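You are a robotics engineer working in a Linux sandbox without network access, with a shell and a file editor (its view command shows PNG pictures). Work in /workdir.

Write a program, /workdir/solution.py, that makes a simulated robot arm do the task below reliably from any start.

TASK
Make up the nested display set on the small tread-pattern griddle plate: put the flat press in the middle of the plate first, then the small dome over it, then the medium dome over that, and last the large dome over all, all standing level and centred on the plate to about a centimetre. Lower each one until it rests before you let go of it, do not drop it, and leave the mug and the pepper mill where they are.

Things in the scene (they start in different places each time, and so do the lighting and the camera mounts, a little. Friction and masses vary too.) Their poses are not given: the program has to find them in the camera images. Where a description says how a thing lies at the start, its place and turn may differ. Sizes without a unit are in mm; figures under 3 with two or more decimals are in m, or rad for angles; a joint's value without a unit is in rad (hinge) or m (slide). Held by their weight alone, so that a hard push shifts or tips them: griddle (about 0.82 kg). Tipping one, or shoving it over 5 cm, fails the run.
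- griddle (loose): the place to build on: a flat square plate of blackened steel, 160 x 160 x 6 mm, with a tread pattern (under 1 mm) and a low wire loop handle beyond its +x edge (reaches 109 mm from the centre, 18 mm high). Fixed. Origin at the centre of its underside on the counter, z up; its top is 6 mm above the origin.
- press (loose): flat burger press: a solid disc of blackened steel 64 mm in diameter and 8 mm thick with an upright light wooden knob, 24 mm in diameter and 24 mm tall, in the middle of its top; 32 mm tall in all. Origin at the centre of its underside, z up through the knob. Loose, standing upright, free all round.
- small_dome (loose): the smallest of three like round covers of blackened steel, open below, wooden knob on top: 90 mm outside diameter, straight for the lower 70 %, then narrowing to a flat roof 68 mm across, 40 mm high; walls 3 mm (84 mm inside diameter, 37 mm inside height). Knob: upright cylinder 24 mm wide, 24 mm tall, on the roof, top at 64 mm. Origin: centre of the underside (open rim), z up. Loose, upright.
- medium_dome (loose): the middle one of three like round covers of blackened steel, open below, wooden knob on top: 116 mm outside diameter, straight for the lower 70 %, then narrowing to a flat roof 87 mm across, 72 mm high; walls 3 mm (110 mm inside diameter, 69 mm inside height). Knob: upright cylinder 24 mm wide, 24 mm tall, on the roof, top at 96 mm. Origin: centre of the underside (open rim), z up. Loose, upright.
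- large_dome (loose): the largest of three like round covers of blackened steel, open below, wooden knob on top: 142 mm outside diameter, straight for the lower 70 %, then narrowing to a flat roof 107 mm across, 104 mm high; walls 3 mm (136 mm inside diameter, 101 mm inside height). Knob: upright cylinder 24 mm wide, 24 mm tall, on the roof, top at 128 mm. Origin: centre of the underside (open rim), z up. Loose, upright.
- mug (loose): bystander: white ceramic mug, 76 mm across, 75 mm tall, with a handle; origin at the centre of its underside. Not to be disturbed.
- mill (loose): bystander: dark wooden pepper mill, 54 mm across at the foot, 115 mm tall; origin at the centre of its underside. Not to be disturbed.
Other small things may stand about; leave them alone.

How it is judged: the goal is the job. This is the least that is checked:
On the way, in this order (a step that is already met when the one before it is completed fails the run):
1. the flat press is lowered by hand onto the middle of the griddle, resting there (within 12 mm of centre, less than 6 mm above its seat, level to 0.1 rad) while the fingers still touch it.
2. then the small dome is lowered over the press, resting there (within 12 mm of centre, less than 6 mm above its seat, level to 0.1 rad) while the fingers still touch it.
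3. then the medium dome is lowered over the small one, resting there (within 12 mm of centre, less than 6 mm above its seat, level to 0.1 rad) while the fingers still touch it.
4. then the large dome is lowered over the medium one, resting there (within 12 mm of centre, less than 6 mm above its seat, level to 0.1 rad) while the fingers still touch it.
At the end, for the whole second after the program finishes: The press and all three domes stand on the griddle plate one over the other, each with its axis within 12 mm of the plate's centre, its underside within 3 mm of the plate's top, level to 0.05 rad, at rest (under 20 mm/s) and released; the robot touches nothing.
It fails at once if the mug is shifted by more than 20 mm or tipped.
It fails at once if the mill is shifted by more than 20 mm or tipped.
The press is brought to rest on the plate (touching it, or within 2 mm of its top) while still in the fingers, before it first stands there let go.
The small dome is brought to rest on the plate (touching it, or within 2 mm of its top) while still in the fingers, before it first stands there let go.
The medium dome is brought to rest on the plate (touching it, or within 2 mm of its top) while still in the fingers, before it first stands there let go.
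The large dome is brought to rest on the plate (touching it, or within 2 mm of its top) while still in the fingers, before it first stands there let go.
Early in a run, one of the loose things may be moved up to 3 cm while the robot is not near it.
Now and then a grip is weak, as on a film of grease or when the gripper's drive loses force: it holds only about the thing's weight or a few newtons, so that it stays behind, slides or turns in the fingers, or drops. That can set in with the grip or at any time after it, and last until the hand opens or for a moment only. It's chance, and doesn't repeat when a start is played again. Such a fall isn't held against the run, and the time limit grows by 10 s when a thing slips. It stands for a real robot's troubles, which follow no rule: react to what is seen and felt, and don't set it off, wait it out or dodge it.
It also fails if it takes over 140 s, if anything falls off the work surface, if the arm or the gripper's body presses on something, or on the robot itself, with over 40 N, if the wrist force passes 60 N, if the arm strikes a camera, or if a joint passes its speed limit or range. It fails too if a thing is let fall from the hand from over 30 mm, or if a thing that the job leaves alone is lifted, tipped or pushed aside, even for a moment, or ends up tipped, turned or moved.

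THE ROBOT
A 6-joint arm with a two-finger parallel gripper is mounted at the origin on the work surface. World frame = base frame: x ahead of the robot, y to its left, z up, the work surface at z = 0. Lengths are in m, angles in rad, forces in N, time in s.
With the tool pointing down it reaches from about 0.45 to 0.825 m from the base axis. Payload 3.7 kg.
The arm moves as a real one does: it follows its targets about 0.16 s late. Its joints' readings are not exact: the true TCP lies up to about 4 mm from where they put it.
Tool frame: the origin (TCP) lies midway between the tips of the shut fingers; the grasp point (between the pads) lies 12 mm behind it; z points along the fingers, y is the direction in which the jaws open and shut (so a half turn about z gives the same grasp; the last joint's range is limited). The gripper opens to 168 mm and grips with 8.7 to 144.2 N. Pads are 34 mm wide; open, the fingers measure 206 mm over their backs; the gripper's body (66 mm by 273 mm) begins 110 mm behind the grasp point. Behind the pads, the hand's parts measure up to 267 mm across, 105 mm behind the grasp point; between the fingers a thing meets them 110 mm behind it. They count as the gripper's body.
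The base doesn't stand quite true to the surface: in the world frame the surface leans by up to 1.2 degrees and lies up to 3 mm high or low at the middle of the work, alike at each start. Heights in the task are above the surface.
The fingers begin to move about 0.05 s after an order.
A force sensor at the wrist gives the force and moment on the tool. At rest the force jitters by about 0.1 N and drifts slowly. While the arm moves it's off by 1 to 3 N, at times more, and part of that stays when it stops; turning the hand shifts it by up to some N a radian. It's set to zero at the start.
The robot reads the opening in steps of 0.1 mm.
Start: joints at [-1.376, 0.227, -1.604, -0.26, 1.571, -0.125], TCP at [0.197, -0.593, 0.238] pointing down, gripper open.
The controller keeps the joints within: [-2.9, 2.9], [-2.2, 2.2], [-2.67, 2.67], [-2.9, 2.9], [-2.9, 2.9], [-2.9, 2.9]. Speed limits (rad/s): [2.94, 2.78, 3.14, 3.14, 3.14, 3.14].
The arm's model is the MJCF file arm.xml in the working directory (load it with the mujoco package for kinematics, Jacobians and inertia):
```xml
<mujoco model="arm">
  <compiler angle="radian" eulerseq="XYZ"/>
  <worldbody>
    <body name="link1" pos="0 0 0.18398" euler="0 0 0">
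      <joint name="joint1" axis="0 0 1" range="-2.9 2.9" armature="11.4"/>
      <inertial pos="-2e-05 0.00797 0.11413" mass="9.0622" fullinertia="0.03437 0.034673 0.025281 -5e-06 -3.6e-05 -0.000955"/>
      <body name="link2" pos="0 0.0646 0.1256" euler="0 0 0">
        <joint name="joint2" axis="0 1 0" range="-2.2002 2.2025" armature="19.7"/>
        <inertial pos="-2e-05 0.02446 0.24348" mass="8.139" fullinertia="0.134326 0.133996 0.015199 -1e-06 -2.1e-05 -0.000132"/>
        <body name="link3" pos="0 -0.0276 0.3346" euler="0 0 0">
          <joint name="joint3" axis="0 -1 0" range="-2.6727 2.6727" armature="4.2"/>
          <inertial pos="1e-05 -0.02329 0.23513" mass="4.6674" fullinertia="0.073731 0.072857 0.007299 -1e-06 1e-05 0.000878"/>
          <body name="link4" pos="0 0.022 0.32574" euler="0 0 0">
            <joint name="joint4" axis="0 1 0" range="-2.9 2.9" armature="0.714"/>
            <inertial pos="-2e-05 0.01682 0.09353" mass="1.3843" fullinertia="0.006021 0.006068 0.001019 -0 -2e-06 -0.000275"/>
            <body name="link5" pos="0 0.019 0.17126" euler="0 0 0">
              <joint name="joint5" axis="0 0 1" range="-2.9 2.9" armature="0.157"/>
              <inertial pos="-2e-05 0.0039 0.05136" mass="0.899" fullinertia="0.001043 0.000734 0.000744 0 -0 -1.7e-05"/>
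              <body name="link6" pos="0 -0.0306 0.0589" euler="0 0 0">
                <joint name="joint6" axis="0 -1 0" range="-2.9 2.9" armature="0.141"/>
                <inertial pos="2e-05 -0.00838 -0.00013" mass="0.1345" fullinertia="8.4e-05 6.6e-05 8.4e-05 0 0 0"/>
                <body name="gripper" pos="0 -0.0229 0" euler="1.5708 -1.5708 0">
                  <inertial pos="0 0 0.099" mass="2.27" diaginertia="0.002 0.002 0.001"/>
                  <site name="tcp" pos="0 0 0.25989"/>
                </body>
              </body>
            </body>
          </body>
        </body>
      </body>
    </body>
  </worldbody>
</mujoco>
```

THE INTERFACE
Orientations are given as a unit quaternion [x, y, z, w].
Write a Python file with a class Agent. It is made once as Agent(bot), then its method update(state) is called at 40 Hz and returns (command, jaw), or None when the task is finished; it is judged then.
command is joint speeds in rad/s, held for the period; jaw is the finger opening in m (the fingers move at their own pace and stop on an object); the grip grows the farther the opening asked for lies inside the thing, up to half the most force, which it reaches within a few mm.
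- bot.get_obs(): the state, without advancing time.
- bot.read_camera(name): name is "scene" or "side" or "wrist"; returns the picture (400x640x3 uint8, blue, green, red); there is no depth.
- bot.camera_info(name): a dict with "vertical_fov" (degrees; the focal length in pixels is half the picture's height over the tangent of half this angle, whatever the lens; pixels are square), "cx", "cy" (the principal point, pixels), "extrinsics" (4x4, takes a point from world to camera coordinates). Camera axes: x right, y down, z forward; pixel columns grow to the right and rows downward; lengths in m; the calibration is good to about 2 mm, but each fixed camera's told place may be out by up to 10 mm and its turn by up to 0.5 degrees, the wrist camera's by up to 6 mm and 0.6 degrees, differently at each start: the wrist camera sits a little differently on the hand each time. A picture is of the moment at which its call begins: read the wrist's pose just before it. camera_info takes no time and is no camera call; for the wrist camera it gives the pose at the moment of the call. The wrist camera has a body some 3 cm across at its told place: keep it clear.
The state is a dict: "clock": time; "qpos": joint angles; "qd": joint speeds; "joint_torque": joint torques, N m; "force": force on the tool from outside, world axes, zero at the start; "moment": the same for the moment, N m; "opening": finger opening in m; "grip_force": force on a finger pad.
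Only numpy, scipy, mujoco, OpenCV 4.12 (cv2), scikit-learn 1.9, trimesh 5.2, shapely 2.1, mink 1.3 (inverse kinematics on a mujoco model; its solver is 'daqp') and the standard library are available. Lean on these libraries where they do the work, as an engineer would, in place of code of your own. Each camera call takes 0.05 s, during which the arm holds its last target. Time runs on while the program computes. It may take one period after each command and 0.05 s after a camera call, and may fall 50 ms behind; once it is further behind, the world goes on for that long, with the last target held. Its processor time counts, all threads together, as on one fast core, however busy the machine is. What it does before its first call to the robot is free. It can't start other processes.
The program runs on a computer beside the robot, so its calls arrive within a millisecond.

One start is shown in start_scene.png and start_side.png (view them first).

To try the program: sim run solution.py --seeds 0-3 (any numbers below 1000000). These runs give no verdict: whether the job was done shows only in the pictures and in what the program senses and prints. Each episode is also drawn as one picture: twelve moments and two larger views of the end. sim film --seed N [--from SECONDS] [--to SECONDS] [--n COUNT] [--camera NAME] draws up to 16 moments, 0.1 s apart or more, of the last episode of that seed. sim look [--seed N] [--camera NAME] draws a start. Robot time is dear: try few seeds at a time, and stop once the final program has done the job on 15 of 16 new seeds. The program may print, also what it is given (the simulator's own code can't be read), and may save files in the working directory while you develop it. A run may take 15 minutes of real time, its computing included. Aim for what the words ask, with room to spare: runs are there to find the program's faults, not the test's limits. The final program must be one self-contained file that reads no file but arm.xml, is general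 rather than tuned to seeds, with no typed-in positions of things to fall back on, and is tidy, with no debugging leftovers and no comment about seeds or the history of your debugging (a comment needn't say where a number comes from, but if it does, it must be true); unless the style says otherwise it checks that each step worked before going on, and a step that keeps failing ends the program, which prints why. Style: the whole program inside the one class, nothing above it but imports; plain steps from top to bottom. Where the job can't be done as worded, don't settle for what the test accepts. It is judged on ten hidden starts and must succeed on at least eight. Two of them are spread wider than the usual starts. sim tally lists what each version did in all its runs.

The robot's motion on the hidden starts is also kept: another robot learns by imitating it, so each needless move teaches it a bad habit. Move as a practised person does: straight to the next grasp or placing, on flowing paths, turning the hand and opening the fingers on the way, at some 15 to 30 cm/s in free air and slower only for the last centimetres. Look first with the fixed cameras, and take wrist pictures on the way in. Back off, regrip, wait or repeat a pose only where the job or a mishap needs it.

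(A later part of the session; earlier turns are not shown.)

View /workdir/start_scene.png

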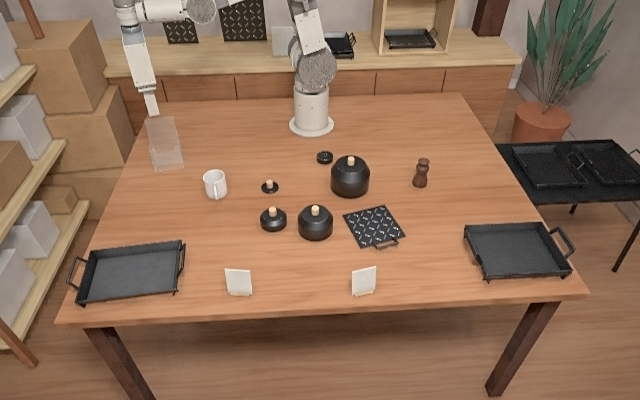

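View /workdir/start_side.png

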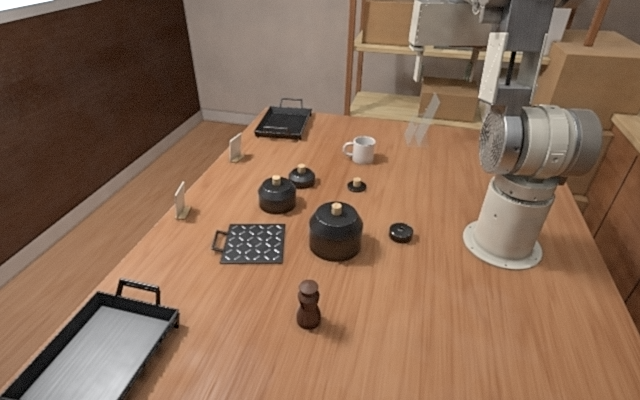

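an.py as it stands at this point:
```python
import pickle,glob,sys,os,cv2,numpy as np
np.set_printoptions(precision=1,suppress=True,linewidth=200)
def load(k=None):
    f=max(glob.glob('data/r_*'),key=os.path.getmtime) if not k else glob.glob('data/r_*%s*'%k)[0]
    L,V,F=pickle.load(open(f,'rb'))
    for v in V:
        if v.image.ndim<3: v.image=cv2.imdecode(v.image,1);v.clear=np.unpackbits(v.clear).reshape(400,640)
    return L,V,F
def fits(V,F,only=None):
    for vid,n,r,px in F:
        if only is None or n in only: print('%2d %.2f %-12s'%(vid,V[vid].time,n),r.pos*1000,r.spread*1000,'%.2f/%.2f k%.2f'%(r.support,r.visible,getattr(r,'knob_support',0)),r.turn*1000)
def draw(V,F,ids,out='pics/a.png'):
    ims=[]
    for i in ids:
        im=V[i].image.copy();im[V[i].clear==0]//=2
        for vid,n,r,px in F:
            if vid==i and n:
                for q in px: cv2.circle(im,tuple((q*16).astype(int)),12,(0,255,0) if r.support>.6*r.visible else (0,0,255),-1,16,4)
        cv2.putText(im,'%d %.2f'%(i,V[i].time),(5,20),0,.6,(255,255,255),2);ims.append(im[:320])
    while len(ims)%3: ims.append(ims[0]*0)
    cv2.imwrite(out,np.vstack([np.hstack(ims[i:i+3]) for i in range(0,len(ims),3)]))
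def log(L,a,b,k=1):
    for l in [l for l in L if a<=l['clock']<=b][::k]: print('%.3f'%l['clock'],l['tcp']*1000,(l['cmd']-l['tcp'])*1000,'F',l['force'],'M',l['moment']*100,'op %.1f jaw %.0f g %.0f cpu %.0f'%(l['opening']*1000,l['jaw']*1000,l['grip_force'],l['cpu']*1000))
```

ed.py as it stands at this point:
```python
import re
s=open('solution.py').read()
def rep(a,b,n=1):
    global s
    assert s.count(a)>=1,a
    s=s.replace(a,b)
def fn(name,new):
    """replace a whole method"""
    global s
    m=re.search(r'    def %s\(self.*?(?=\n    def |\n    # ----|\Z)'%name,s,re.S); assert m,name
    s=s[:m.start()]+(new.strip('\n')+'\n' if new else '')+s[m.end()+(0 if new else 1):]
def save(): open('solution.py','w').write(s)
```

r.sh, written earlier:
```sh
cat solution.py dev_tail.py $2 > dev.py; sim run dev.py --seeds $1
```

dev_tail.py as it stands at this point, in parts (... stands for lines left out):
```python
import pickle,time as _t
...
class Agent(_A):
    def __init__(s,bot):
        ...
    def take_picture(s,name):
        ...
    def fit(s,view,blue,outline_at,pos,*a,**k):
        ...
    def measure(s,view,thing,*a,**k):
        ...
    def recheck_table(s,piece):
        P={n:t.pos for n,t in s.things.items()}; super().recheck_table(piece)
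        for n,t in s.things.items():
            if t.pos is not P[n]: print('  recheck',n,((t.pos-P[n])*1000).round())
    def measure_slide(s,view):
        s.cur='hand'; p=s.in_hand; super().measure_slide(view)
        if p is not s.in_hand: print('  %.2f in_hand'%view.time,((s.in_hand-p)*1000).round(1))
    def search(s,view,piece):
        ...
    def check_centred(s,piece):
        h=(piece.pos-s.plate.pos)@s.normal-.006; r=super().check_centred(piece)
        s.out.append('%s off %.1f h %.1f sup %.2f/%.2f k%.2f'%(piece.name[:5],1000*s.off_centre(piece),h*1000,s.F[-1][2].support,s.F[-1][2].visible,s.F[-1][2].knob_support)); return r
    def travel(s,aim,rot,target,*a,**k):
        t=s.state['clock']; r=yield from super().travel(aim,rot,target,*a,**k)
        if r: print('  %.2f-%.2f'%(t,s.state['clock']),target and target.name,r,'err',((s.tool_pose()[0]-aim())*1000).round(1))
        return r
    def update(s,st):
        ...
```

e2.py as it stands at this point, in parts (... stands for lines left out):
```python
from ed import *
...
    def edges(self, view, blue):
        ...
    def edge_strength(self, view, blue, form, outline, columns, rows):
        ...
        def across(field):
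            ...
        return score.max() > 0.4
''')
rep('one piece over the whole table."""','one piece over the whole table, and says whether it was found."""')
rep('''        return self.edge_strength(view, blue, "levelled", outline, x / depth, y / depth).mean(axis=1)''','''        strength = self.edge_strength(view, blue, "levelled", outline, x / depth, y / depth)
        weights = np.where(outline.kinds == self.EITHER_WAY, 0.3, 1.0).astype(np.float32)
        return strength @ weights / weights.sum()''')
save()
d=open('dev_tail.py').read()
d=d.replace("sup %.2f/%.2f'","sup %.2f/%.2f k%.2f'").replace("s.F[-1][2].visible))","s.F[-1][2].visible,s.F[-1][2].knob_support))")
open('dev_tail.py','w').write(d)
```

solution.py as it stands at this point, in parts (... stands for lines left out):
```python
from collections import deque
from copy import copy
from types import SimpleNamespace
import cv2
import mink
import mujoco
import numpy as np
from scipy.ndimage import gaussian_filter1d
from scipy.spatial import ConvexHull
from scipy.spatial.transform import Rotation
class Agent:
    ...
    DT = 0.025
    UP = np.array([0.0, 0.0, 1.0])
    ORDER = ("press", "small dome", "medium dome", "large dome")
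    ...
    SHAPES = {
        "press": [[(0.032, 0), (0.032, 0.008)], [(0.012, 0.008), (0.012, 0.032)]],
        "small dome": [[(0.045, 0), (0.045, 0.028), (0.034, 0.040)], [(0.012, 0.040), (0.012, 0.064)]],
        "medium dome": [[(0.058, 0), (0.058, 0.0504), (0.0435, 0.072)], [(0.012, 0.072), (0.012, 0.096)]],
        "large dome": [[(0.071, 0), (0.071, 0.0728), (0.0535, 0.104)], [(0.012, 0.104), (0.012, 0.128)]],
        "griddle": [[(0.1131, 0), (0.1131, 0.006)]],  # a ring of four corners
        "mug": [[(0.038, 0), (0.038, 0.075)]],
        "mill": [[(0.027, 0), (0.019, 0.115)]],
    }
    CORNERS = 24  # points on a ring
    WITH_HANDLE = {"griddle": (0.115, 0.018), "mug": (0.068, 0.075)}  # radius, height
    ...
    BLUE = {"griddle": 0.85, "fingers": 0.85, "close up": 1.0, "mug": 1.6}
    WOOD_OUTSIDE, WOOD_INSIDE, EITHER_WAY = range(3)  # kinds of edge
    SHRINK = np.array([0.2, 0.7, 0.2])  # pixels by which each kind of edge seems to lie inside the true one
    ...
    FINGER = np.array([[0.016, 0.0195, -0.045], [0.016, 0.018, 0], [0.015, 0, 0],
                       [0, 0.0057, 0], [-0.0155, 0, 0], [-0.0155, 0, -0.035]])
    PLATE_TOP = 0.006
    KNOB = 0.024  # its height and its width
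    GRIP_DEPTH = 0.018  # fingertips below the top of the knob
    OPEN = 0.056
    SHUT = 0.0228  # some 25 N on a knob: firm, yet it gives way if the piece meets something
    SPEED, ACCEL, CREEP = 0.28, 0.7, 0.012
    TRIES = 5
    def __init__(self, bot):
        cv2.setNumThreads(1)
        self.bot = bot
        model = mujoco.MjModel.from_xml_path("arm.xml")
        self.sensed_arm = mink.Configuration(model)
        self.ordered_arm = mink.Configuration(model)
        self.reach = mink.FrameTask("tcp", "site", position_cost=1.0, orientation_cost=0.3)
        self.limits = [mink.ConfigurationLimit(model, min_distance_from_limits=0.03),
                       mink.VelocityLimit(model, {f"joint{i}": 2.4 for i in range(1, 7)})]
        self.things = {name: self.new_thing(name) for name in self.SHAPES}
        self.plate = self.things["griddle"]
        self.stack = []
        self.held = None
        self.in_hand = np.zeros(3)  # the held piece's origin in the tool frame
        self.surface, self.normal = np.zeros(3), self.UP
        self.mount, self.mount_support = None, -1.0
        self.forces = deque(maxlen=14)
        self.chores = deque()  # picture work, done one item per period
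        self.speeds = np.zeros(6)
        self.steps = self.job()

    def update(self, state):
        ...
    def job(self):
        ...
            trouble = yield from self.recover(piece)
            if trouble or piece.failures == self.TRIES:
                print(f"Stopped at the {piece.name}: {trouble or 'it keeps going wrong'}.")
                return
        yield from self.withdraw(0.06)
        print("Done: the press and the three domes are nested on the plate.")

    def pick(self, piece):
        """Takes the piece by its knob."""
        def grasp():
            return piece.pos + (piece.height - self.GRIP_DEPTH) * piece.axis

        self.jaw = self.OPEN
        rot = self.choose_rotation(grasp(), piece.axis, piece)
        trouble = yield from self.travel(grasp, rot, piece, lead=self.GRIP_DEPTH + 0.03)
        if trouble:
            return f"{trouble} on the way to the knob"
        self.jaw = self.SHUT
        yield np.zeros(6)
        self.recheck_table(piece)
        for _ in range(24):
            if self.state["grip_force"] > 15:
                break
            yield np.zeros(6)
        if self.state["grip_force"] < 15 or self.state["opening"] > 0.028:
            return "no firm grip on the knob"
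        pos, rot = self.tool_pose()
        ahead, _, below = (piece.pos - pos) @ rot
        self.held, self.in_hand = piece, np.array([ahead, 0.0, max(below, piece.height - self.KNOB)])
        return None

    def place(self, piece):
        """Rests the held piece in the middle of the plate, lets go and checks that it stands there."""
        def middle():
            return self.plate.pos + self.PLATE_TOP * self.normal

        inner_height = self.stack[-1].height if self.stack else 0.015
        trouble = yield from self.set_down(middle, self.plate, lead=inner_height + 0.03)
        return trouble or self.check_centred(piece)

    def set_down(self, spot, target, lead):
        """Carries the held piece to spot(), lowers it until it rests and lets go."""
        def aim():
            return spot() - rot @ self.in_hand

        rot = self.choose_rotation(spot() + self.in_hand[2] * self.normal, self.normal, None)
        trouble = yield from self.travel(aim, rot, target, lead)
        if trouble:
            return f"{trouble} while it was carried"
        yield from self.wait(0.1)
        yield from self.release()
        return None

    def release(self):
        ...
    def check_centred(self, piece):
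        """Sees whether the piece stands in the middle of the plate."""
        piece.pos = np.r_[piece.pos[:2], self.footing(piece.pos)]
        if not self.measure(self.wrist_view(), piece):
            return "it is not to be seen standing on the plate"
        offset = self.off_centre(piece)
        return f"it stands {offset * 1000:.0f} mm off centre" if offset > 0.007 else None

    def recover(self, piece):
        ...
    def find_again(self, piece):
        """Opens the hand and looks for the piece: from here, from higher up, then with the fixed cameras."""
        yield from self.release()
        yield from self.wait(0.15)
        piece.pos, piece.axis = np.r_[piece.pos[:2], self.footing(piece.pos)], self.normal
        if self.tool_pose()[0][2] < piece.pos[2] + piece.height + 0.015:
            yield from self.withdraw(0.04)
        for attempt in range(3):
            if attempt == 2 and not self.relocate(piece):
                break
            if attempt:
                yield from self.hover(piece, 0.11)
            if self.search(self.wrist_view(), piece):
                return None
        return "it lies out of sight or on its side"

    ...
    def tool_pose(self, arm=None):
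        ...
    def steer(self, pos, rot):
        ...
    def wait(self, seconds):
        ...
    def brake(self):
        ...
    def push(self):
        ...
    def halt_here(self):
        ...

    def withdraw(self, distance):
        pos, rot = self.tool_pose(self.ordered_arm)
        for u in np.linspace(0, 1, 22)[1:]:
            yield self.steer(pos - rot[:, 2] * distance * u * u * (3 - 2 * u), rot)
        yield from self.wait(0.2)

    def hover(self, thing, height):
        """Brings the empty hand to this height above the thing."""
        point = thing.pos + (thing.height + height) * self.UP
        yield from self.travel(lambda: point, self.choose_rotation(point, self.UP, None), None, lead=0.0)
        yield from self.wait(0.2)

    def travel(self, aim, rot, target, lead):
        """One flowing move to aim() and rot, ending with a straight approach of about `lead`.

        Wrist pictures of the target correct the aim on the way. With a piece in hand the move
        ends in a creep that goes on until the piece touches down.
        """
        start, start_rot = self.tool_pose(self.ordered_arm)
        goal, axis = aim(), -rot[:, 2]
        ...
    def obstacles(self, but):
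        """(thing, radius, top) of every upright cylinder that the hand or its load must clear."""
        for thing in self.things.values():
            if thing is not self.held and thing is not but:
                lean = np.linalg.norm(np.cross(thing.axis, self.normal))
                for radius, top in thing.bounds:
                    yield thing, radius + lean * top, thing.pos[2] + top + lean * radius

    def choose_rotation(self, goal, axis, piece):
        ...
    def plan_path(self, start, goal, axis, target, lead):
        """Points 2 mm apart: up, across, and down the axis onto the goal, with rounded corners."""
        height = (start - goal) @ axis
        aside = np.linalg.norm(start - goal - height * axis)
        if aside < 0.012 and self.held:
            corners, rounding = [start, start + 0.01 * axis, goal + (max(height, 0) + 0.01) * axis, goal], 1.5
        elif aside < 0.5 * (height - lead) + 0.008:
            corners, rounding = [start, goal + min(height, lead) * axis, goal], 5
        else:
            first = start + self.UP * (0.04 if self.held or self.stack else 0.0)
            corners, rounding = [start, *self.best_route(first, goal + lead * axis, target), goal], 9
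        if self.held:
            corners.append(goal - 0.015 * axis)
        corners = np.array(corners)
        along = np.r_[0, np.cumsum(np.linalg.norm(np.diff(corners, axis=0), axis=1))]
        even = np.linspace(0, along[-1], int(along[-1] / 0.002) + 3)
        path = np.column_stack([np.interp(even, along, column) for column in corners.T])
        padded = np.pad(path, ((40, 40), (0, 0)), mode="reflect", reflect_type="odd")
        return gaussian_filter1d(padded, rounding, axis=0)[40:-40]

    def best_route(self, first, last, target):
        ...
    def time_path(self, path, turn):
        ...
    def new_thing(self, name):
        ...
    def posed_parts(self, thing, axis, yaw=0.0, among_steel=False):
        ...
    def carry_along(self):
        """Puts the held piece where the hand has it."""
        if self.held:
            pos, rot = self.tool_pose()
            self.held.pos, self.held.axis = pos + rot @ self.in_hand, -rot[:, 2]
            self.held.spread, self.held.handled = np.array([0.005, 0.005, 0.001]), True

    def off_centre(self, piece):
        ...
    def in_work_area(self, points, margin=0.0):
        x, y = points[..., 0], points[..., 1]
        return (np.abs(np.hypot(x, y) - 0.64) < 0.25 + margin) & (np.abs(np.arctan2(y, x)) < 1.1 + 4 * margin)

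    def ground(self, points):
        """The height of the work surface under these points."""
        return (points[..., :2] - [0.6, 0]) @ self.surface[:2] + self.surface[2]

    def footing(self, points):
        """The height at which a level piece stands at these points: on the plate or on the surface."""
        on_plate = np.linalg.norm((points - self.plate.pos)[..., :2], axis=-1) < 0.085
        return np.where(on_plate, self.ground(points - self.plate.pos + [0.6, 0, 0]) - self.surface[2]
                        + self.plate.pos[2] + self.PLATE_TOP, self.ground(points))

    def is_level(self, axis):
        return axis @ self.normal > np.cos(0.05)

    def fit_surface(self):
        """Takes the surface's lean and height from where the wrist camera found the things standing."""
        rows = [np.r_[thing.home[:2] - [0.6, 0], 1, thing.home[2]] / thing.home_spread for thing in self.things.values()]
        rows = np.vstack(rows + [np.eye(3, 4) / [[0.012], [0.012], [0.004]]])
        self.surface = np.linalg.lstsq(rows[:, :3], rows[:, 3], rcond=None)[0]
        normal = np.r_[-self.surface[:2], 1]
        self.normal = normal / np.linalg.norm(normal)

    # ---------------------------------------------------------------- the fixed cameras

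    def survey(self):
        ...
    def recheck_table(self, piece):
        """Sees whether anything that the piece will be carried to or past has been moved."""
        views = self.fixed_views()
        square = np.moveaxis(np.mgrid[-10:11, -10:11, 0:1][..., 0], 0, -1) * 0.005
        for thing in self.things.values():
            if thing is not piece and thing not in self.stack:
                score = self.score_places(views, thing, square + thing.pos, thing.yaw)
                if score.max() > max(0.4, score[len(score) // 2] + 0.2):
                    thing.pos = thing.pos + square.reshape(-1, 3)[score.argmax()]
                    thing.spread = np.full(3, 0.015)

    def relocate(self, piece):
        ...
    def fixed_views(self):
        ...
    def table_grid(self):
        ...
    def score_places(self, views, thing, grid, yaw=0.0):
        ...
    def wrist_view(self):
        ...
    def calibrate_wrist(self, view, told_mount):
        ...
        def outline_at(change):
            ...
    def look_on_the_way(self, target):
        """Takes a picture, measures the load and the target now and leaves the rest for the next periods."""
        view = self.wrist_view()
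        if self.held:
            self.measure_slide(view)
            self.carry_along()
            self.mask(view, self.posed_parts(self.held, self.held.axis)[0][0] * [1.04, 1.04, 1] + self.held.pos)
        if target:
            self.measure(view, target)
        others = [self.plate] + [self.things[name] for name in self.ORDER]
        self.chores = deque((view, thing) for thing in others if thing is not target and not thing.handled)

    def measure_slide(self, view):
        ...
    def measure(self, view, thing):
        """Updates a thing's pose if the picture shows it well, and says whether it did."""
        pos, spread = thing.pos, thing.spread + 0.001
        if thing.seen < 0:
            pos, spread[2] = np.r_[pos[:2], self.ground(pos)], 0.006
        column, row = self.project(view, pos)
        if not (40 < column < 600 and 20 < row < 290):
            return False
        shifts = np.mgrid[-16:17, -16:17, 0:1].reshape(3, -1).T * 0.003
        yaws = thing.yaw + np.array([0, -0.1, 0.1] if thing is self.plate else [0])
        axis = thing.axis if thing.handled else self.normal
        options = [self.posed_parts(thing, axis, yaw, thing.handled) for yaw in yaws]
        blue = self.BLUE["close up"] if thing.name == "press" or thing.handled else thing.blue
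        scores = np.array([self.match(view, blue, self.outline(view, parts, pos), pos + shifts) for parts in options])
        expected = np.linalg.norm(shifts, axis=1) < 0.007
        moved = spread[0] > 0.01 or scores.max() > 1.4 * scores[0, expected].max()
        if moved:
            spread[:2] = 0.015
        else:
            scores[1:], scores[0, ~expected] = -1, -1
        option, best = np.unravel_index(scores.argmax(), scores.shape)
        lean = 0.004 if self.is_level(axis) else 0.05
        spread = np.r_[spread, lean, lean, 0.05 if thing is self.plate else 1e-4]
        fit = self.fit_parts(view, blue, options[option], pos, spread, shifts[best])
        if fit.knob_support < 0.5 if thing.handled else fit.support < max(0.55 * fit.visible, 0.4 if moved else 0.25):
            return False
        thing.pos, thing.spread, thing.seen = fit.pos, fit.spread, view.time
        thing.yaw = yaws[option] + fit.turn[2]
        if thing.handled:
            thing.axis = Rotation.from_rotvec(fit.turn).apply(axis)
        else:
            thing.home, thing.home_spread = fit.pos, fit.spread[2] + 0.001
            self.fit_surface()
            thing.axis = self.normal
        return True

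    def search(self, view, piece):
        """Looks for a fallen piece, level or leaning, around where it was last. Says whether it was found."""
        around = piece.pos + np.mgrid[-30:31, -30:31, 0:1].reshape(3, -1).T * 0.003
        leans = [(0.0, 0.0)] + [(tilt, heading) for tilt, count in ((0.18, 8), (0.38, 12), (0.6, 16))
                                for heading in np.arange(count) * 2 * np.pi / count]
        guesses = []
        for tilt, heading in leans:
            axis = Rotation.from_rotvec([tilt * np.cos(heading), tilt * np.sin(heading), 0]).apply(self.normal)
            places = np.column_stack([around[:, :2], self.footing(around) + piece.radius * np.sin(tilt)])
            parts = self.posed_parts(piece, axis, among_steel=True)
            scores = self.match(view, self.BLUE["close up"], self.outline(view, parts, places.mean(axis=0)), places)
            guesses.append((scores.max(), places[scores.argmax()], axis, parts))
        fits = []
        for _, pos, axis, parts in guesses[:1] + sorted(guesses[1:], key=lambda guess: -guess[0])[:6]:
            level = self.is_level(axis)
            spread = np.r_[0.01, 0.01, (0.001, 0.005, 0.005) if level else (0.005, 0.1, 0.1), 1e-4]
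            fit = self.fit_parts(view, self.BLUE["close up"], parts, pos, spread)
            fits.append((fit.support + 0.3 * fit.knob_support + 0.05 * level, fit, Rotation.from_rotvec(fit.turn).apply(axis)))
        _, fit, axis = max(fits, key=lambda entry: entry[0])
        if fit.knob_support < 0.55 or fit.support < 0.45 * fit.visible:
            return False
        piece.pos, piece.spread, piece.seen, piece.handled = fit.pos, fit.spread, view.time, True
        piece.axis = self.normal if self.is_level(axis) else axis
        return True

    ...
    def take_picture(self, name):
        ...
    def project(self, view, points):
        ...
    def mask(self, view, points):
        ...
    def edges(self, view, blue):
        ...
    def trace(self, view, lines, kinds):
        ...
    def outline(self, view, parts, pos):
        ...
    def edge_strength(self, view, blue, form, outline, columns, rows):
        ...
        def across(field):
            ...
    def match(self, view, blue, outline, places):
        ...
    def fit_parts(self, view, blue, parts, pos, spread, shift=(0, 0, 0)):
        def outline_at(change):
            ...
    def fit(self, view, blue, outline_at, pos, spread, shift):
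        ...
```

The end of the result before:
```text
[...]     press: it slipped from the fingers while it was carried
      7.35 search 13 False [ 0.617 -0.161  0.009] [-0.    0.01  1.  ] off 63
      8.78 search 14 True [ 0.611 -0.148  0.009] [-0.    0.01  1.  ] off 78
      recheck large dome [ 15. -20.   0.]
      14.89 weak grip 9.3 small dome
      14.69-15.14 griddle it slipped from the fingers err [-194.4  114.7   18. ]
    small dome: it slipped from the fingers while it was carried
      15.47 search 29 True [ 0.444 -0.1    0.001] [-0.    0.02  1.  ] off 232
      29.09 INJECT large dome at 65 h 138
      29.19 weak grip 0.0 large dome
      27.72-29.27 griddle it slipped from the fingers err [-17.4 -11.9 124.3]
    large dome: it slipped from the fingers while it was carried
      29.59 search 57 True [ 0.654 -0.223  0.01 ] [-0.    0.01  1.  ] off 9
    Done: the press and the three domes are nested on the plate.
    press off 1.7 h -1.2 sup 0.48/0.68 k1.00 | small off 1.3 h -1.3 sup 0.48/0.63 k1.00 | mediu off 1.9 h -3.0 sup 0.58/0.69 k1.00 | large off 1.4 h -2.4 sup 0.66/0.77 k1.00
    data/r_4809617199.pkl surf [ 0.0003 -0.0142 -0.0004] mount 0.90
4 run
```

```bash
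cd /workdir; python -c "
from an import *
L,V,F=load('4845400408');fits(V,[f for f in F if V[f[0]].time<10],['small dome']);draw(V,F,[v.id for v in V if 7.2<v.time<9.6 and v.name=='wrist'][:6])
L,V,F=load('4816638106');fits(V,[f for f in F if 7<V[f[0]].time<17],['press','search']);log(L,8.7,9.7,2);ids=[v.id for v in V if 7.2<v.time<12.7 and v.name=='wrist'];print(ids)
ims=[cv2.resize(V[i].image[140:300,240:400],None,fx=2.4,fy=2.4) for i in ids[:5]];cv2.imwrite('pics/b.png',np.hstack(ims))"
```

View /workdir/pics/a.png

View /workdir/pics/b.png

```text
10 5.28 small dome   [446.6  73.7  -2.9] [2.3 2.2 5.1] 0.21/0.36 k0.00 [ 0.  0. -0.]
16 8.33 small dome   [427.4  60.2   3.7] [1.4 0.4 2.9] 0.25/0.42 k0.10 [ 0.3 -0.2  0. ]
11 7.43 search       [534.4  22.1  -0.3] [0.4 0.3 0.9] 0.38/0.75 k0.55 [-0.1  0.1 -0. ]
11 7.43 search       [536.6  21.   13.1] [0.7 0.3 2.3] 0.45/0.73 k0.59 [-122.2   16.    -0. ]
11 7.43 search       [535.3  19.5   4.4] [0.7 0.3 2.2] 0.46/0.74 k0.61 [25.9 27.6  0. ]
11 7.43 search       [536.5  20.3  12.9] [0.7 0.4 2.2] 0.47/0.73 k0.67 [-62.6 -41.4   0. ]
11 7.43 search       [536.2  20.1  11. ] [0.7 0.4 2.3] 0.43/0.74 k0.67 [41.4 -8.7  0. ]
11 7.43 search       [536.3  19.5   6.8] [0.9 0.3 2.4] 0.44/0.74 k0.55 [-47.5 111.2  -0. ]
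11 7.43 search       [536.5  21.7  15.3] [0.8 0.4 2.5] 0.41/0.74 k0.52 [-94.3 -60.9   0. ]
12 7.80 press        [536.8  20.   13.8] [0.6 0.3 1.8] 0.41/0.73 k0.67 [-19.8  -1.6   0. ]
13 8.15 press        [537.5  20.4  12.8] [0.7 0.3 1.6] 0.55/0.90 k1.00 [-17.7  13.5  -0. ]
16 10.40 search       [534.6  18.5  -0.3] [0.5 0.3 0.9] 0.46/0.99 k0.63 [-0.1 -0.1 -0. ]
16 10.40 search       [538.2  18.3  13. ] [0.9 0.3 1.9] 0.56/0.94 k1.00 [-116.7  -18.3   -0. ]
16 10.40 search       [537.3  17.8  10.3] [1.  0.3 2. ] 0.51/0.94 k1.00 [-0.3  9.2 -0. ]
16 10.40 search       [536.9  17.2   5.6] [1.  0.3 1.9] 0.63/0.94 k0.94 [38.5 41.1  0. ]
16 10.40 search       [537.8  17.4   6.5] [1.  0.3 1.8] 0.63/0.94 k0.90 [-10.6 159.8   0. ]
16 10.40 search       [538.   17.8   6.7] [1.  0.3 2. ] 0.55/0.97 k0.84 [-120.8  207.3   -0. ]
16 10.40 search       [538.9  18.4  15.2] [0.9 0.3 1.9] 0.53/0.93 k1.00 [  71.1 -146.5   -0. ]
17 10.78 press        [536.7  17.2   5.3] [0.8 0.3 1.5] 0.61/0.94 k0.94 [ 2.2 -1.1  0. ]
18 11.12 press        [536.2  17.6   5.2] [0.6 0.3 1.4] 0.52/0.91 k0.94 [-2.1  8.   0. ]
21 12.60 search       [533.1  19.1   0.7] [0.4 0.3 0.9] 0.37/0.83 k0.48 [-0.5  0.1  0. ]
21 12.60 search       [535.1  18.3  10.8] [0.7 0.3 2.1] 0.50/0.78 k0.81 [10.3 -2.2 -0. ]
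21 12.60 search       [535.3  18.5  11.6] [0.7 0.3 2.2] 0.51/0.78 k0.81 [-110.1  -46.    -0. ]
21 12.60 search       [535.3  18.6  11.7] [0.7 0.3 2.1] 0.53/0.78 k0.81 [-231.9   10.     0. ]
21 12.60 search       [534.6  17.8   7.4] [0.8 0.3 2.1] 0.47/0.78 k0.77 [42.4 77.9 -0. ]
21 12.60 search       [534.1  17.5   4.4] [0.8 0.3 2. ] 0.50/0.78 k0.74 [-21.8 166.9  -0. ]
21 12.60 search       [535.8  17.    9.2] [0.9 0.3 2.3] 0.42/0.77 k0.56 [126.6   1.5  -0. ]
22 12.95 press        [535.5  18.6  12.4] [0.6 0.3 1.7] 0.51/0.80 k0.84 [-2.3 -1.6 -0. ]
23 13.30 press        [536.3  18.5  13.1] [0.7 0.3 1.6] 0.55/0.91 k1.00 [-25.   15.6   0. ]
26 15.55 search       [533.7  17.8   0.4] [0.5 0.3 0.9] 0.48/1.00 k0.60 [-0.2 -0.3  0. ]
26 15.55 search       [536.3  17.1  10.2] [0.9 0.4 1.9] 0.56/0.95 k1.00 [-15.8  -5.7   0. ]
26 15.55 search       [536.   16.7   9.4] [0.9 0.4 1.9] 0.55/0.95 k1.00 [ 26.2 112.3   0. ]
26 15.55 search       [536.2  17.1  10.4] [0.9 0.4 1.9] 0.55/0.95 k1.00 [-142.5  -46.6    0. ]
26 15.55 search       [537.2  17.7  13. ] [0.9 0.4 1.9] 0.55/0.95 k1.00 [  57.8 -175.7    0. ]
26 15.55 search       [536.3  16.6  10.2] [0.9 0.4 1.9] 0.56/0.95 k1.00 [168.4 -67.8  -0. ]
26 15.55 search       [535.9  16.6   5.6] [1.  0.3 1.9] 0.62/0.97 k1.00 [-17.7 155.8   0. ]
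27 15.89 press        [535.8  16.5   6.8] [0.8 0.3 1.6] 0.59/0.96 k0.97 [-3.8 34.3  0. ]
28 16.24 press        [535.7  17.4  10.1] [0.6 0.3 1.4] 0.53/0.85 k0.97 [ 1.9 54.1 -0. ]
8.775 [540.1  21.7  27.9] [-0.6  0.3 -1.2] F [ 1.  -0.9 -0.1] M [ 28.1 -35.2  -5.9] op 46.4 jaw 23 g 0 cpu 0
8.825 [540.3  21.7  27.8] [-0.8  0.3 -1.2] F [ 1.2 -1.   0.2] M [ 28.1 -35.5  -6. ] op 39.2 jaw 23 g 0 cpu 0
8.875 [540.4  21.6  27.8] [-1.   0.3 -1.2] F [ 1.1 -1.2  0.4] M [ 27.4 -35.2  -5.4] op 31.5 jaw 23 g 0 cpu 0
8.925 [540.6  21.7  27.9] [-1.1  0.3 -1.3] F [ 1.4 -1.8  0.5] M [ 26.8 -40.7  -5.7] op 25.9 jaw 23 g 0 cpu 0
8.975 [540.6  21.7  27.9] [-1.1  0.3 -1.3] F [1.2 0.6 1.6] M [ 66.9 -32.5 -11.8] op 23.9 jaw 23 g 2 cpu 0
9.025 [540.6  21.7  27.9] [-1.2  0.3 -1.2] F [1.  0.9 3. ] M [ 78.  -17.2 -14.8] op 23.3 jaw 23 g 10 cpu 0
9.075 [540.7  21.7  27.8] [-1.2  0.3 -1.2] F [0.7 1.6 4.7] M [ 87.4  -5.5 -17.1] op 23.2 jaw 23 g 13 cpu 0
9.125 [540.7  21.7  27.8] [-1.2  0.3 -1.1] F [0.5 1.6 6.3] M [ 94.7   6.9 -19.3] op 23.1 jaw 23 g 14 cpu 0
9.175 [540.7  21.7  27.7] [-1.2  0.3 -1.1] F [0.2 2.  7.3] M [ 98.8  16.3 -21. ] op 23.1 jaw 23 g 14 cpu 0
9.225 [540.7  21.7  27.7] [-1.2  0.3 -1.1] F [0.1 2.1 7.6] M [100.4  21.1 -21.8] op 23.1 jaw 23 g 14 cpu 0
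9.275 [540.7  21.7  27.7] [-1.2  0.3 -1.1] F [0.2 2.1 7.6] M [100.7  21.3 -21. ] op 23.1 jaw 23 g 14 cpu 0
9.325 [540.7  21.7  27.7] [-1.2  0.3 -1.1] F [0.2 2.2 7.6] M [100.8  21.6 -21. ] op 23.1 jaw 23 g 14 cpu 0
9.375 [540.7  21.7  27.7] [-1.2  0.3 -1.1] F [0.  2.2 7.6] M [100.1  21.8 -21.6] op 23.1 jaw 56 g 14 cpu 0
9.425 [540.7  21.7  27.7] [-1.2  0.3 -1.1] F [1.4 0.  2. ] M [ 54.3 -39.8  -9.5] op 24.3 jaw 56 g 0 cpu 0
9.475 [540.5  21.6  27.5] [-1.   0.4 -0.9] F [ 1.2 -1.1  0.7] M [ 25.5 -34.8  -4.7] op 29.4 jaw 56 g 0 cpu 0
9.525 [540.3  21.6  27.3] [-0.9  0.4 -0.7] F [ 1.1 -1.2  0.3] M [ 28.6 -33.6  -6.5] op 36.3 jaw 56 g 0 cpu 0
9.575 [540.2  21.6  27.2] [-0.8  0.4 -0.6] F [ 1.3 -1.2  0.4] M [ 28.8 -34.3  -5.3] op 43.8 jaw 56 g 0 cpu 0
9.625 [540.2  21.6  27.1] [-0.7  0.4 -0.5] F [ 1.2 -1.1  0.6] M [ 28.9 -34.5  -6.2] op 51.1 jaw 56 g 0 cpu 0
9.675 [540.2  21.6  27.1] [-0.7  0.4 -0.2] F [ 1.2 -1.2  0.5] M [ 28.5 -35.   -6.2] op 54.3 jaw 56 g 0 cpu 0
[11, 12, 13, 16, 17, 18, 21]
```

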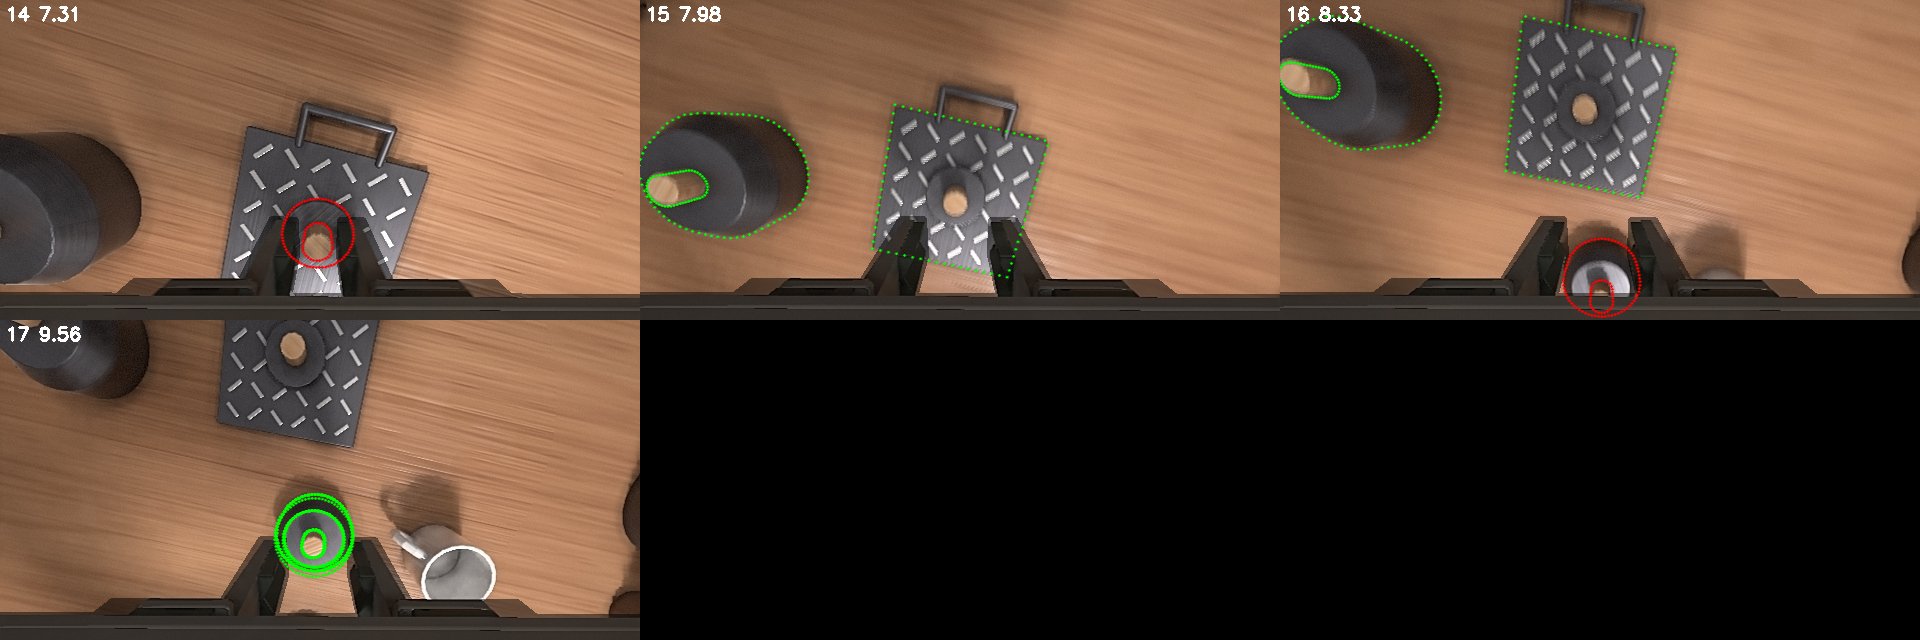

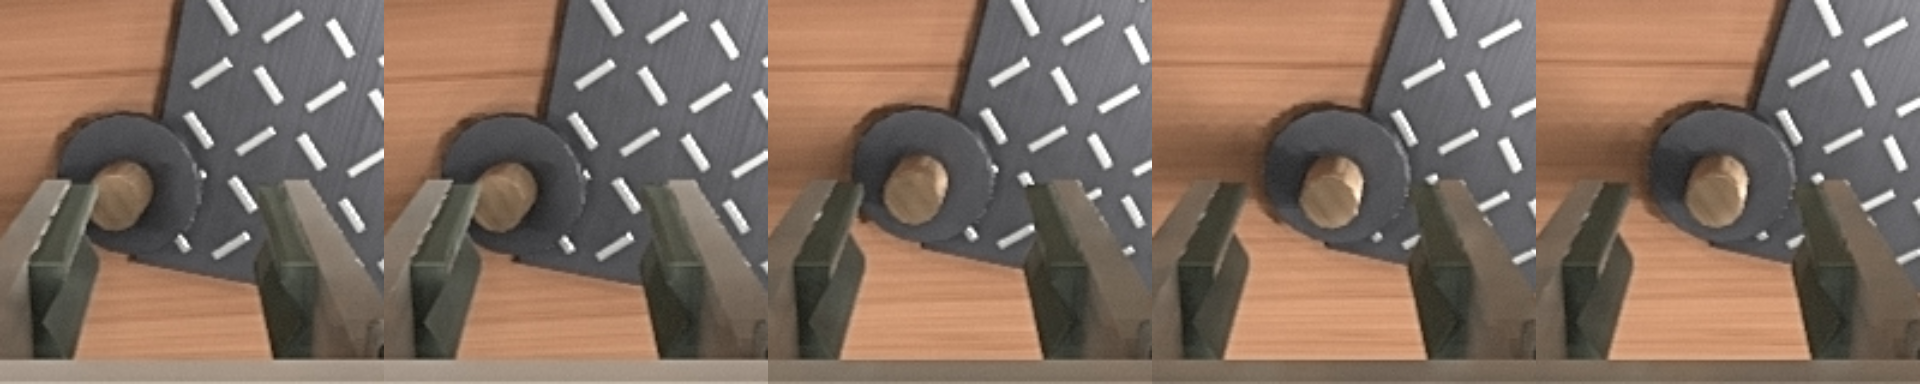

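```bash
cd /workdir; cat > e4.py <<'E'
from ed import *
rep('''  # the held piece's origin in the tool frame
''','''  # the held piece's origin in the tool frame
        self.turned = np.eye(3)  # how it has turned in the fingers
''')
rep('TRIES = 5','TRIES = 6')
fn('pick','''
    def pick(self, piece):
        """Takes the piece by its knob."""
        def grasp():
            return piece.pos + (piece.height - self.GRIP_DEPTH) * piece.axis

        self.jaw = self.OPEN
        rot = self.choose_rotation(grasp(), piece.axis, piece)
        trouble = yield from self.travel(lambda: (grasp(), rot), piece, lead=self.GRIP_DEPTH + 0.03)
        if trouble:
            return f"{trouble} on the way to the knob"
        self.jaw = self.SHUT
        yield np.zeros(6)
        self.recheck_table(piece)
        for period in range(24):
            if self.state["grip_force"] > 18:
                break
            if period > 12:
                self.jaw -= 0.0001
            yield np.zeros(6)
        if self.state["grip_force"] < 18 or self.state["opening"] > self.KNOB + 0.004:
            return "no firm grip on the knob"
        pos, rot = self.tool_pose()
        ahead, _, below = (piece.pos - pos) @ rot
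        self.held, self.turned = piece, np.eye(3)
        self.in_hand = np.array([ahead, 0.0, max(below, piece.height - self.KNOB)])
        return None
''')
rep('''            return spot() - rot @ self.in_hand
''','''            hand = rot @ self.turned.T
            return spot() - hand @ self.in_hand, hand
''')
rep('self.travel(aim, rot, target, lead)','self.travel(aim, target, lead)')
rep('''        piece.pos = np.r_[piece.pos[:2], self.footing(piece.pos)]
        if not self.measure''','''        piece.axis = self.normal
        if not self.measure''')
fn('hover','''
    def hover(self, thing, height):
        """Brings the empty hand to this height above the thing."""
        point = thing.pos + (thing.height + height) * self.UP
        point[:2] *= min(1.0, 0.79 / np.linalg.norm(point[:2]))
        rot = self.choose_rotation(point, self.UP, None)
        yield from self.travel(lambda: (point, rot), None, lead=0.0)
        yield from self.wait(0.2)
''')
fn('travel','''
    def travel(self, aim, target, lead):
        """One flowing move to the pose aim(), ending with a straight approach of about `lead`.

        Wrist pictures of the target correct the aim on the way. With a piece in hand the move
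        ends in a creep that goes on until the piece touches down.
        """
        start, start_rot = self.tool_pose(self.ordered_arm)
        goal, rot = aim()
        axis = self.normal if self.held else -rot[:, 2]
        trusted_after = 0.0 if self.held and self.stack else self.state["clock"] - 0.5
        if target and target.seen < trusted_after:
            # The hand hides what lies behind it, so such a target is approached from higher up.
            lead += 0.04 * np.clip((start - goal) @ rot[:, 0] / np.linalg.norm(start - goal), 0, 1)
        turn = Rotation.from_matrix(rot @ start_rot.T).as_rotvec()
        path = self.plan_path(start, goal, axis, target, lead)
        times = self.time_path(path, np.linalg.norm(turn))
        heights = (path - goal) @ axis
        landing_time = times[np.flatnonzero(heights >= min(0.7 * lead, heights.max()))[-1]]
        shift, shift_speed = np.zeros(6), np.zeros(6)
        t, pace, blind_time, shot, last_shot, push = 0.0, 1.0, 0.0, False, self.state["clock"], np.zeros(3)
        while t < times[-1]:
            wanted, wanted_rot = aim()
            offset = self.tool_pose()[0] - wanted
            height = offset @ axis
            aside = np.linalg.norm(offset - height * axis)
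            landing = t > landing_time
            blind = landing and target is not None and target.seen < trusted_after
            blind_time += self.DT * blind
            pushed, push = push, self.push()

            # Stop at the touchdown, or when something is wrong.
            felt = push[2] > 4.5 or min(push[2], pushed[2]) > 2.8 if self.held else push[2] > 7
            touchdown = felt and landing and height < 0.008
            if touchdown or push[2] > 10 or np.hypot(*push[:2]) > 18:
                yield self.steer(self.tool_pose()[0], self.tool_pose(self.ordered_arm)[1])
                return None if touchdown else "something was touched"
            trouble = f"the {target.name} was not seen" if blind_time > 0.6 else self.check_load(target)
            if trouble:
                yield from self.brake()
                return trouble

            # Follow the path, blending in what the pictures have changed; ease off until that has settled.
            error = np.r_[wanted - goal, Rotation.from_matrix(wanted_rot @ rot.T).as_rotvec()] - shift
            astray = aside < 0.06 and height < lead + 0.03 and np.linalg.norm(error[:3]) > 0.006
            pace += 0.25 * ((0.0 if blind else 0.2 if astray else 1.0) - pace)
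            due = self.state["clock"] > last_shot + 0.3 and height > 0.45 * lead
            shoot = bool(due and (aside < 0.22 or self.held))
            step = self.DT * (1 + shoot + shot)  # a picture takes two periods, made up before and after it
            shift_speed += self.DT * (80 * error - 18 * shift_speed)
            shift += step * shift_speed
            t += step * pace
            u = min(t / max(landing_time, 0.3), 1.0)
            point = np.array([np.interp(t, times, column) for column in path.T])
            twist = Rotation.from_rotvec(shift[3:]) * Rotation.from_rotvec(turn * u * u * (3 - 2 * u))
            yield self.steer(point + shift[:3], twist.as_matrix() @ start_rot)

            shot = shoot
            if shoot:
                last_shot = self.state["clock"]
                self.look_on_the_way(target)
            elif self.chores:
                self.measure(*self.chores.popleft())
        if self.held:
            return "no touchdown was felt"
        return None if np.linalg.norm(self.tool_pose(self.ordered_arm)[0] - aim()[0]) < 0.006 else "the arm fell short"

    def check_load(self, target):
        """Says what speaks against carrying on with the held piece, if anything."""
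        if self.held and self.state["grip_force"] < 2:
            return "it slipped from the fingers"
        if target is self.plate and self.stack and self.off_centre(self.stack[-1]) > 0.012:
            return "the plate was seen to have moved"
        return None
''')
fn('halt_here','')
rep('''                    yield thing, radius + lean * top, thing''','''                    yield thing, radius + lean * top + min(thing.spread[0], 0.015), thing''')
rep('''        elif aside < 0.5 * (height - lead) + 0.008:
            corners, rounding = [start, goal + min(height, lead) * axis, goal], 5
        else:
            first = start + self.UP * (0.04 if self.held or self.stack else 0.0)
''','''        elif aside < 0.008 and height > 0.6 * lead:
            corners, rounding = [start, goal + 0.6 * lead * axis, goal], 5
        else:
            first = np.r_[start[:2], max(start[2], self.footing(start) + 0.04 + (self.in_hand[2] if self.held else 0))]
''')
rep('''            self.held.pos, self.held.axis = pos + rot @ self.in_hand, -rot[:, 2]
''','''            self.held.pos, self.held.axis = pos + rot @ self.in_hand, -rot @ self.turned[:, 2]
''')
fn('footing','''
    def footing(self, points):
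        """The height of what is under these points: the plate's top or the work surface."""
        from_plate = Rotation.from_rotvec(-self.plate.yaw * self.UP).apply(points - self.plate.pos)
        plate_top = self.plate.pos[2] - self.ground(self.plate.pos) + self.PLATE_TOP
        return self.ground(points) + plate_top * (np.abs(from_plate[..., :2]).max(axis=-1) < 0.08)

    def resting(self, piece, points, axis):
        """These places of the piece's origin, at the height at which the low side of its rim rests."""
        downhill = piece.radius * (axis * (axis @ self.normal) - self.normal)
        lean = np.linalg.norm(downhill) / piece.radius
        lowest = points if self.is_level(axis) else points + downhill / lean
        height = self.footing(lowest) + self.ground(points) - self.ground(lowest) + piece.radius * lean
        return points + np.multiply.outer(height - points[..., 2], self.UP)
''')
rep('''        piece.pos, piece.axis = np.r_[piece.pos[:2], self.footing(piece.pos)], self.normal
''','''        piece.pos, piece.axis = self.resting(piece, piece.pos, self.normal), self.normal
''')
rep('''                    thing.pos = thing.pos + square.reshape(-1, 3)[score.argmax()]
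                    thing.spread = np.full(3, 0.015)
''','''                    thing.pos = thing.pos + square.reshape(-1, 3)[score.argmax()]
                    thing.spread, thing.seen = np.full(3, 0.015), -np.inf
''')
rep('''        if thing.seen < 0:
''','''        if thing.handled:
            pos, spread[2] = self.resting(thing, pos, thing.axis), 0.0015
        elif thing.seen < 0:
''')
rep('''            places = np.column_stack([around[:, :2], self.footing(around) + piece.radius * np.sin(tilt)])
''','''            places = self.resting(piece, around, axis)
''')
rep('''        for _, pos, axis, parts in guesses[:1] + sorted(guesses[1:], key=lambda guess: -guess[0])[:6]:
            level = self.is_level(axis)
            spread = np.r_[0.01, 0.01, (0.001, 0.005, 0.005) if level else (0.005, 0.1, 0.1), 1e-4]
            fit = self.fit_parts(view, self.BLUE["close up"], parts, pos, spread)
            fits.append((fit.support + 0.3 * fit.knob_support + 0.05 * level, fit, Rotation.from_rotvec(fit.turn).apply(axis)))
''','''        for _, pos, axis in guesses[:1] + sorted(guesses[1:], key=lambda guess: -guess[0])[:4]:
            lean = 0.005 if self.is_level(axis) else 0.08
            for _ in range(2):
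                fit = self.fit_parts(view, blue, self.posed_parts(piece, axis, among_steel=True),
                                     self.resting(piece, pos, axis), np.array([0.01, 0.01, 0.001, lean, lean, 1e-4]))
                pos, axis = fit.pos, Rotation.from_rotvec(fit.turn).apply(axis)
            fits.append((fit.support + 0.3 * fit.knob_support + 0.05 * self.is_level(axis), fit, axis))
''')
rep('''            scores = self.match(view, self.BLUE["close up"], self.outline(view, parts, places.mean(axis=0)), places)
            guesses.append((scores.max(), places[scores.argmax()], axis, parts))''','''            scores = self.match(view, blue, self.outline(view, parts, places.mean(axis=0)), places)
            guesses.append((scores.max(), places[scores.argmax()], axis))''')
rep('''        around = piece.pos''','''        blue = self.BLUE["close up"]
        around = piece.pos''')
fn('measure_slide','''
    def measure_slip(self, view):
        """Sees whether the held piece has slid down or swung about its knob between the fingers."""
        view = copy(view)
        view.matrix, piece, blue = view.lens @ self.mount[:3], self.held, self.BLUE["close up"]
        to_knob = (piece.height - self.KNOB / 2) * self.UP
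        knob = self.in_hand - self.turned @ to_knob
        slides = np.outer(np.arange(-0.005, self.GRIP_DEPTH, 0.001), self.UP)
        guesses = []
        for swing in (0.0,) if piece.name == "press" else (0.0, -0.05, 0.05, -0.1, 0.1):
            turned = self.turned @ Rotation.from_rotvec([0, swing, 0]).as_matrix()
            parts = [((points - to_knob) * [1, -1, -1] @ turned.T, kind)
                     for points, kind in self.posed_parts(piece, self.UP, among_steel=True)]
            scores = self.match(view, blue, self.outline(view, parts, knob), knob + slides)
            guesses.append((scores.max() - 0.5 * abs(swing), slides[scores.argmax()], turned, parts))
        _, slide, turned, parts = max(guesses, key=lambda guess: guess[0])
        spread = np.array([0.0007, 0.0007, 0.01, 0.002, 0.002 if piece.name == "press" else 0.02, 1e-4])
        fit = self.fit_parts(view, blue, parts, knob, spread, slide)
        turned = Rotation.from_rotvec(fit.turn * [0, 1, 0]).as_matrix() @ turned
        swung = np.linalg.norm(turned[:, 2] - self.turned[:, 2]) > 0.04
        if fit.support > 0.7 * fit.visible and (swung or abs(fit.pos[2] - knob[2]) > 0.005):
            self.turned = turned if swung else self.turned
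            self.in_hand = np.r_[knob[:2], fit.pos[2]] + self.turned @ to_knob
''')
rep('self.measure_slide(view)','self.measure_slip(view)')
save()
d=open('dev_tail.py').read()
d=d.replace('measure_slide','measure_slip').replace("def travel(s,aim,rot,target","def travel(s,aim,target").replace("travel(aim,rot,target","travel(aim,target").replace("-aim())","-aim()[0])").replace("((s.in_hand-p)*1000).round(1))","((s.in_hand-p)*1000).round(1),s.turned[0,2].round(3))")
open('dev_tail.py','w').write(d)
E
python e4.py; sed -i 's/RANGE=.*/RANGE=(.07,.15)/' t2.py; bash r.sh 11-14 t2.py | grep -v drawn
```

```text
seed 11: ran (45.19 s, 3.04 s of it while the program computed)
  peaks (forces smoothed over 0.04 s; joint_speed as a share of its limit): {'wrist_N': 13.1, 'joint_speed': 0.34}
  printed:
      15.44 INJECT medium dome at 127 h 83
      15.52 weak grip 0.0 medium dome
      14.54-15.64 griddle it slipped from the fingers err [-7.8 70.8 92.5]
    medium dome: it slipped from the fingers while it was carried
      15.97 search 31 True [0.607 0.188 0.021] [-0.06  0.43  0.9 ] off 63
      22.39 jump small dome [  2. -13.   1.] seen
      34.27 weak grip 13.5 large dome
      34.07-34.52 griddle it slipped from the fingers err [ -52.4 -483.7   28.3]
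    large dome: it slipped from the fingers while it was carried
      34.84 search 66 True [ 0.558 -0.364  0.002] [0.   0.01 1.  ] off 487
      36.83 weak grip 12.2 large dome
      36.48-36.96 griddle it slipped from the fingers err [ -53.3 -483.3   33.7]
    large dome: it slipped from the fingers while it was carried
      37.28 search 71 True [ 0.557 -0.363  0.002] [0.   0.01 1.  ] off 486
      41.29 INJECT large dome at 129 h 135
      41.42 weak grip 0.0 large dome
      38.99-41.49 griddle it slipped from the fingers err [ 15.2 -69.4 128.7]
    large dome: it slipped from the fingers while it was carried
      41.82 search 82 False [0.627 0.054 0.005] [0.   0.01 1.  ] off 71
      43.09 search 85 False [0.627 0.054 0.005] [0.   0.01 1.  ] off 68
    Stopped at the large dome: it lies out of sight or on its side.
    press off 1.6 h -1.2 sup 0.42/0.68 k1.00 | small off 2.9 h -0.8 sup 0.51/0.64 k1.00 | small off 12.0 h -1.8 sup 0.74/0.95 k0.75 | small off 1.5 h 0.2 sup 0.44/0.64 k1.00 | mediu off 1.8 h -3.6 sup 0.52/0.69 k0.97
    data/r_5109671398.pkl surf [-0.0006 -0.0094 -0.0022] mount 1.00
seed 12: ran (27.18 s, 2.18 s of it while the program computed)
  peaks (forces smoothed over 0.04 s; joint_speed as a share of its limit): {'wrist_N': 14.92, 'joint_speed': 0.26}
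  printed:
      7.05 INJECT press at 147 h 47
      7.12 weak grip 0.0 press
      5.67-7.20 griddle it slipped from the fingers err [-27.3 100.4  40.9]
    press: it slipped from the fingers while it was carried
      7.53 search 11 True [0.533 0.022 0.004] [0.03 0.13 0.99] off 96
      9.33 weak grip 13.8 press
      9.06-9.51 griddle it slipped from the fingers err [-21.8  89.8  21.3]
    press: it slipped from the fingers while it was carried
      9.83 search 16 True [0.532 0.021 0.005] [0.04 0.14 0.99] off 96
      23.36 INJECT medium dome at 139 h 106
      23.43 weak grip 0.0 medium dome
      22.21-23.51 griddle it slipped from the fingers err [-18.1 -95.7 101.6]
    medium dome: it slipped from the fingers while it was carried
      23.83 search 44 False [ 0.535 -0.17   0.   ] [-0.    0.01  1.  ] off 97
      25.19 search 45 False [ 0.535 -0.17   0.   ] [-0.    0.01  1.  ] off 97
    Stopped at the medium dome: it lies out of sight or on its side.
    press off 1.5 h -1.3 sup 0.50/0.68 k1.00 | small off 2.9 h -3.0 sup 0.48/0.63 k0.95
    data/r_5052368989.pkl surf [ 0.0013 -0.0119 -0.0017] mount 0.91
seed 13: ran (38.37 s, 1.34 s of it while the program computed)
  peaks (forces smoothed over 0.04 s; joint_speed as a share of its limit): {'wrist_N': 9.82, 'joint_speed': 0.33}
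  printed:
      7.33 INJECT press at 86 h 81
      7.40 weak grip 0.0 press
      5.38-7.47 griddle it slipped from the fingers err [-13.7  41.3  58.8]
    press: it slipped from the fingers while it was carried
      7.80 search 14 True [ 0.619 -0.18   0.011] [ 0.05 -0.05  1.  ] off 47
      19.11 INJECT medium dome at 90 h 102
      19.18 weak grip 0.0 medium dome
      18.06-19.26 griddle it slipped from the fingers err [ 9.3 42.5 95.8]
    medium dome: it slipped from the fingers while it was carried
      19.58 search 39 True [ 0.649 -0.223  0.015] [-0.03  0.11  0.99] off 5
      20.12 jump medium dome [-8. -4. -3.] seen
      31.47 jump large dome [ 16. -20.   4.] first
    Done: the press and the three domes are nested on the plate.
    press off 1.1 h 4.0 sup 0.42/0.67 k1.00 | small off 1.4 h -1.1 sup 0.52/0.63 k1.00 | small off 3.0 h -1.0 sup 0.72/0.98 k0.80 | mediu off 1.9 h -0.8 sup 0.52/0.69 k0.89 | large off 1.5 h -1.9 sup 0.66/0.77 k0.94
    data/r_5056955425.pkl surf [-0.0009 -0.0116 -0.0012] mount 0.91
seed 14: ran (19.55 s, 1.43 s of it while the program computed)
  peaks (forces smoothed over 0.04 s; joint_speed as a share of its limit): {'wrist_N': 12.93, 'joint_speed': 0.28}
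  printed:
      6.97 jump large dome [-22.  -3.  -3.] first
      15.92 INJECT medium dome at 149 h 130
      15.99 weak grip 0.0 medium dome
      13.79-16.07 griddle it slipped from the fingers err [ 38.5  96.4 114.9]
    medium dome: it slipped from the fingers while it was carried
      16.39 search 34 False [ 0.584 -0.2   -0.   ] [-0.    0.01  1.  ] off 104
      17.63 search 35 False [ 0.584 -0.2   -0.   ] [-0.    0.01  1.  ] off 104
    Stopped at the medium dome: it lies out of sight or on its side.
    press off 1.8 h -0.8 sup 0.39/0.68 k1.00 | small off 1.3 h -2.3 sup 0.43/0.63 k0.97
    data/r_5034777687.pkl surf [ 0.0005 -0.0106 -0.0022] mount 0.78
4 run
```

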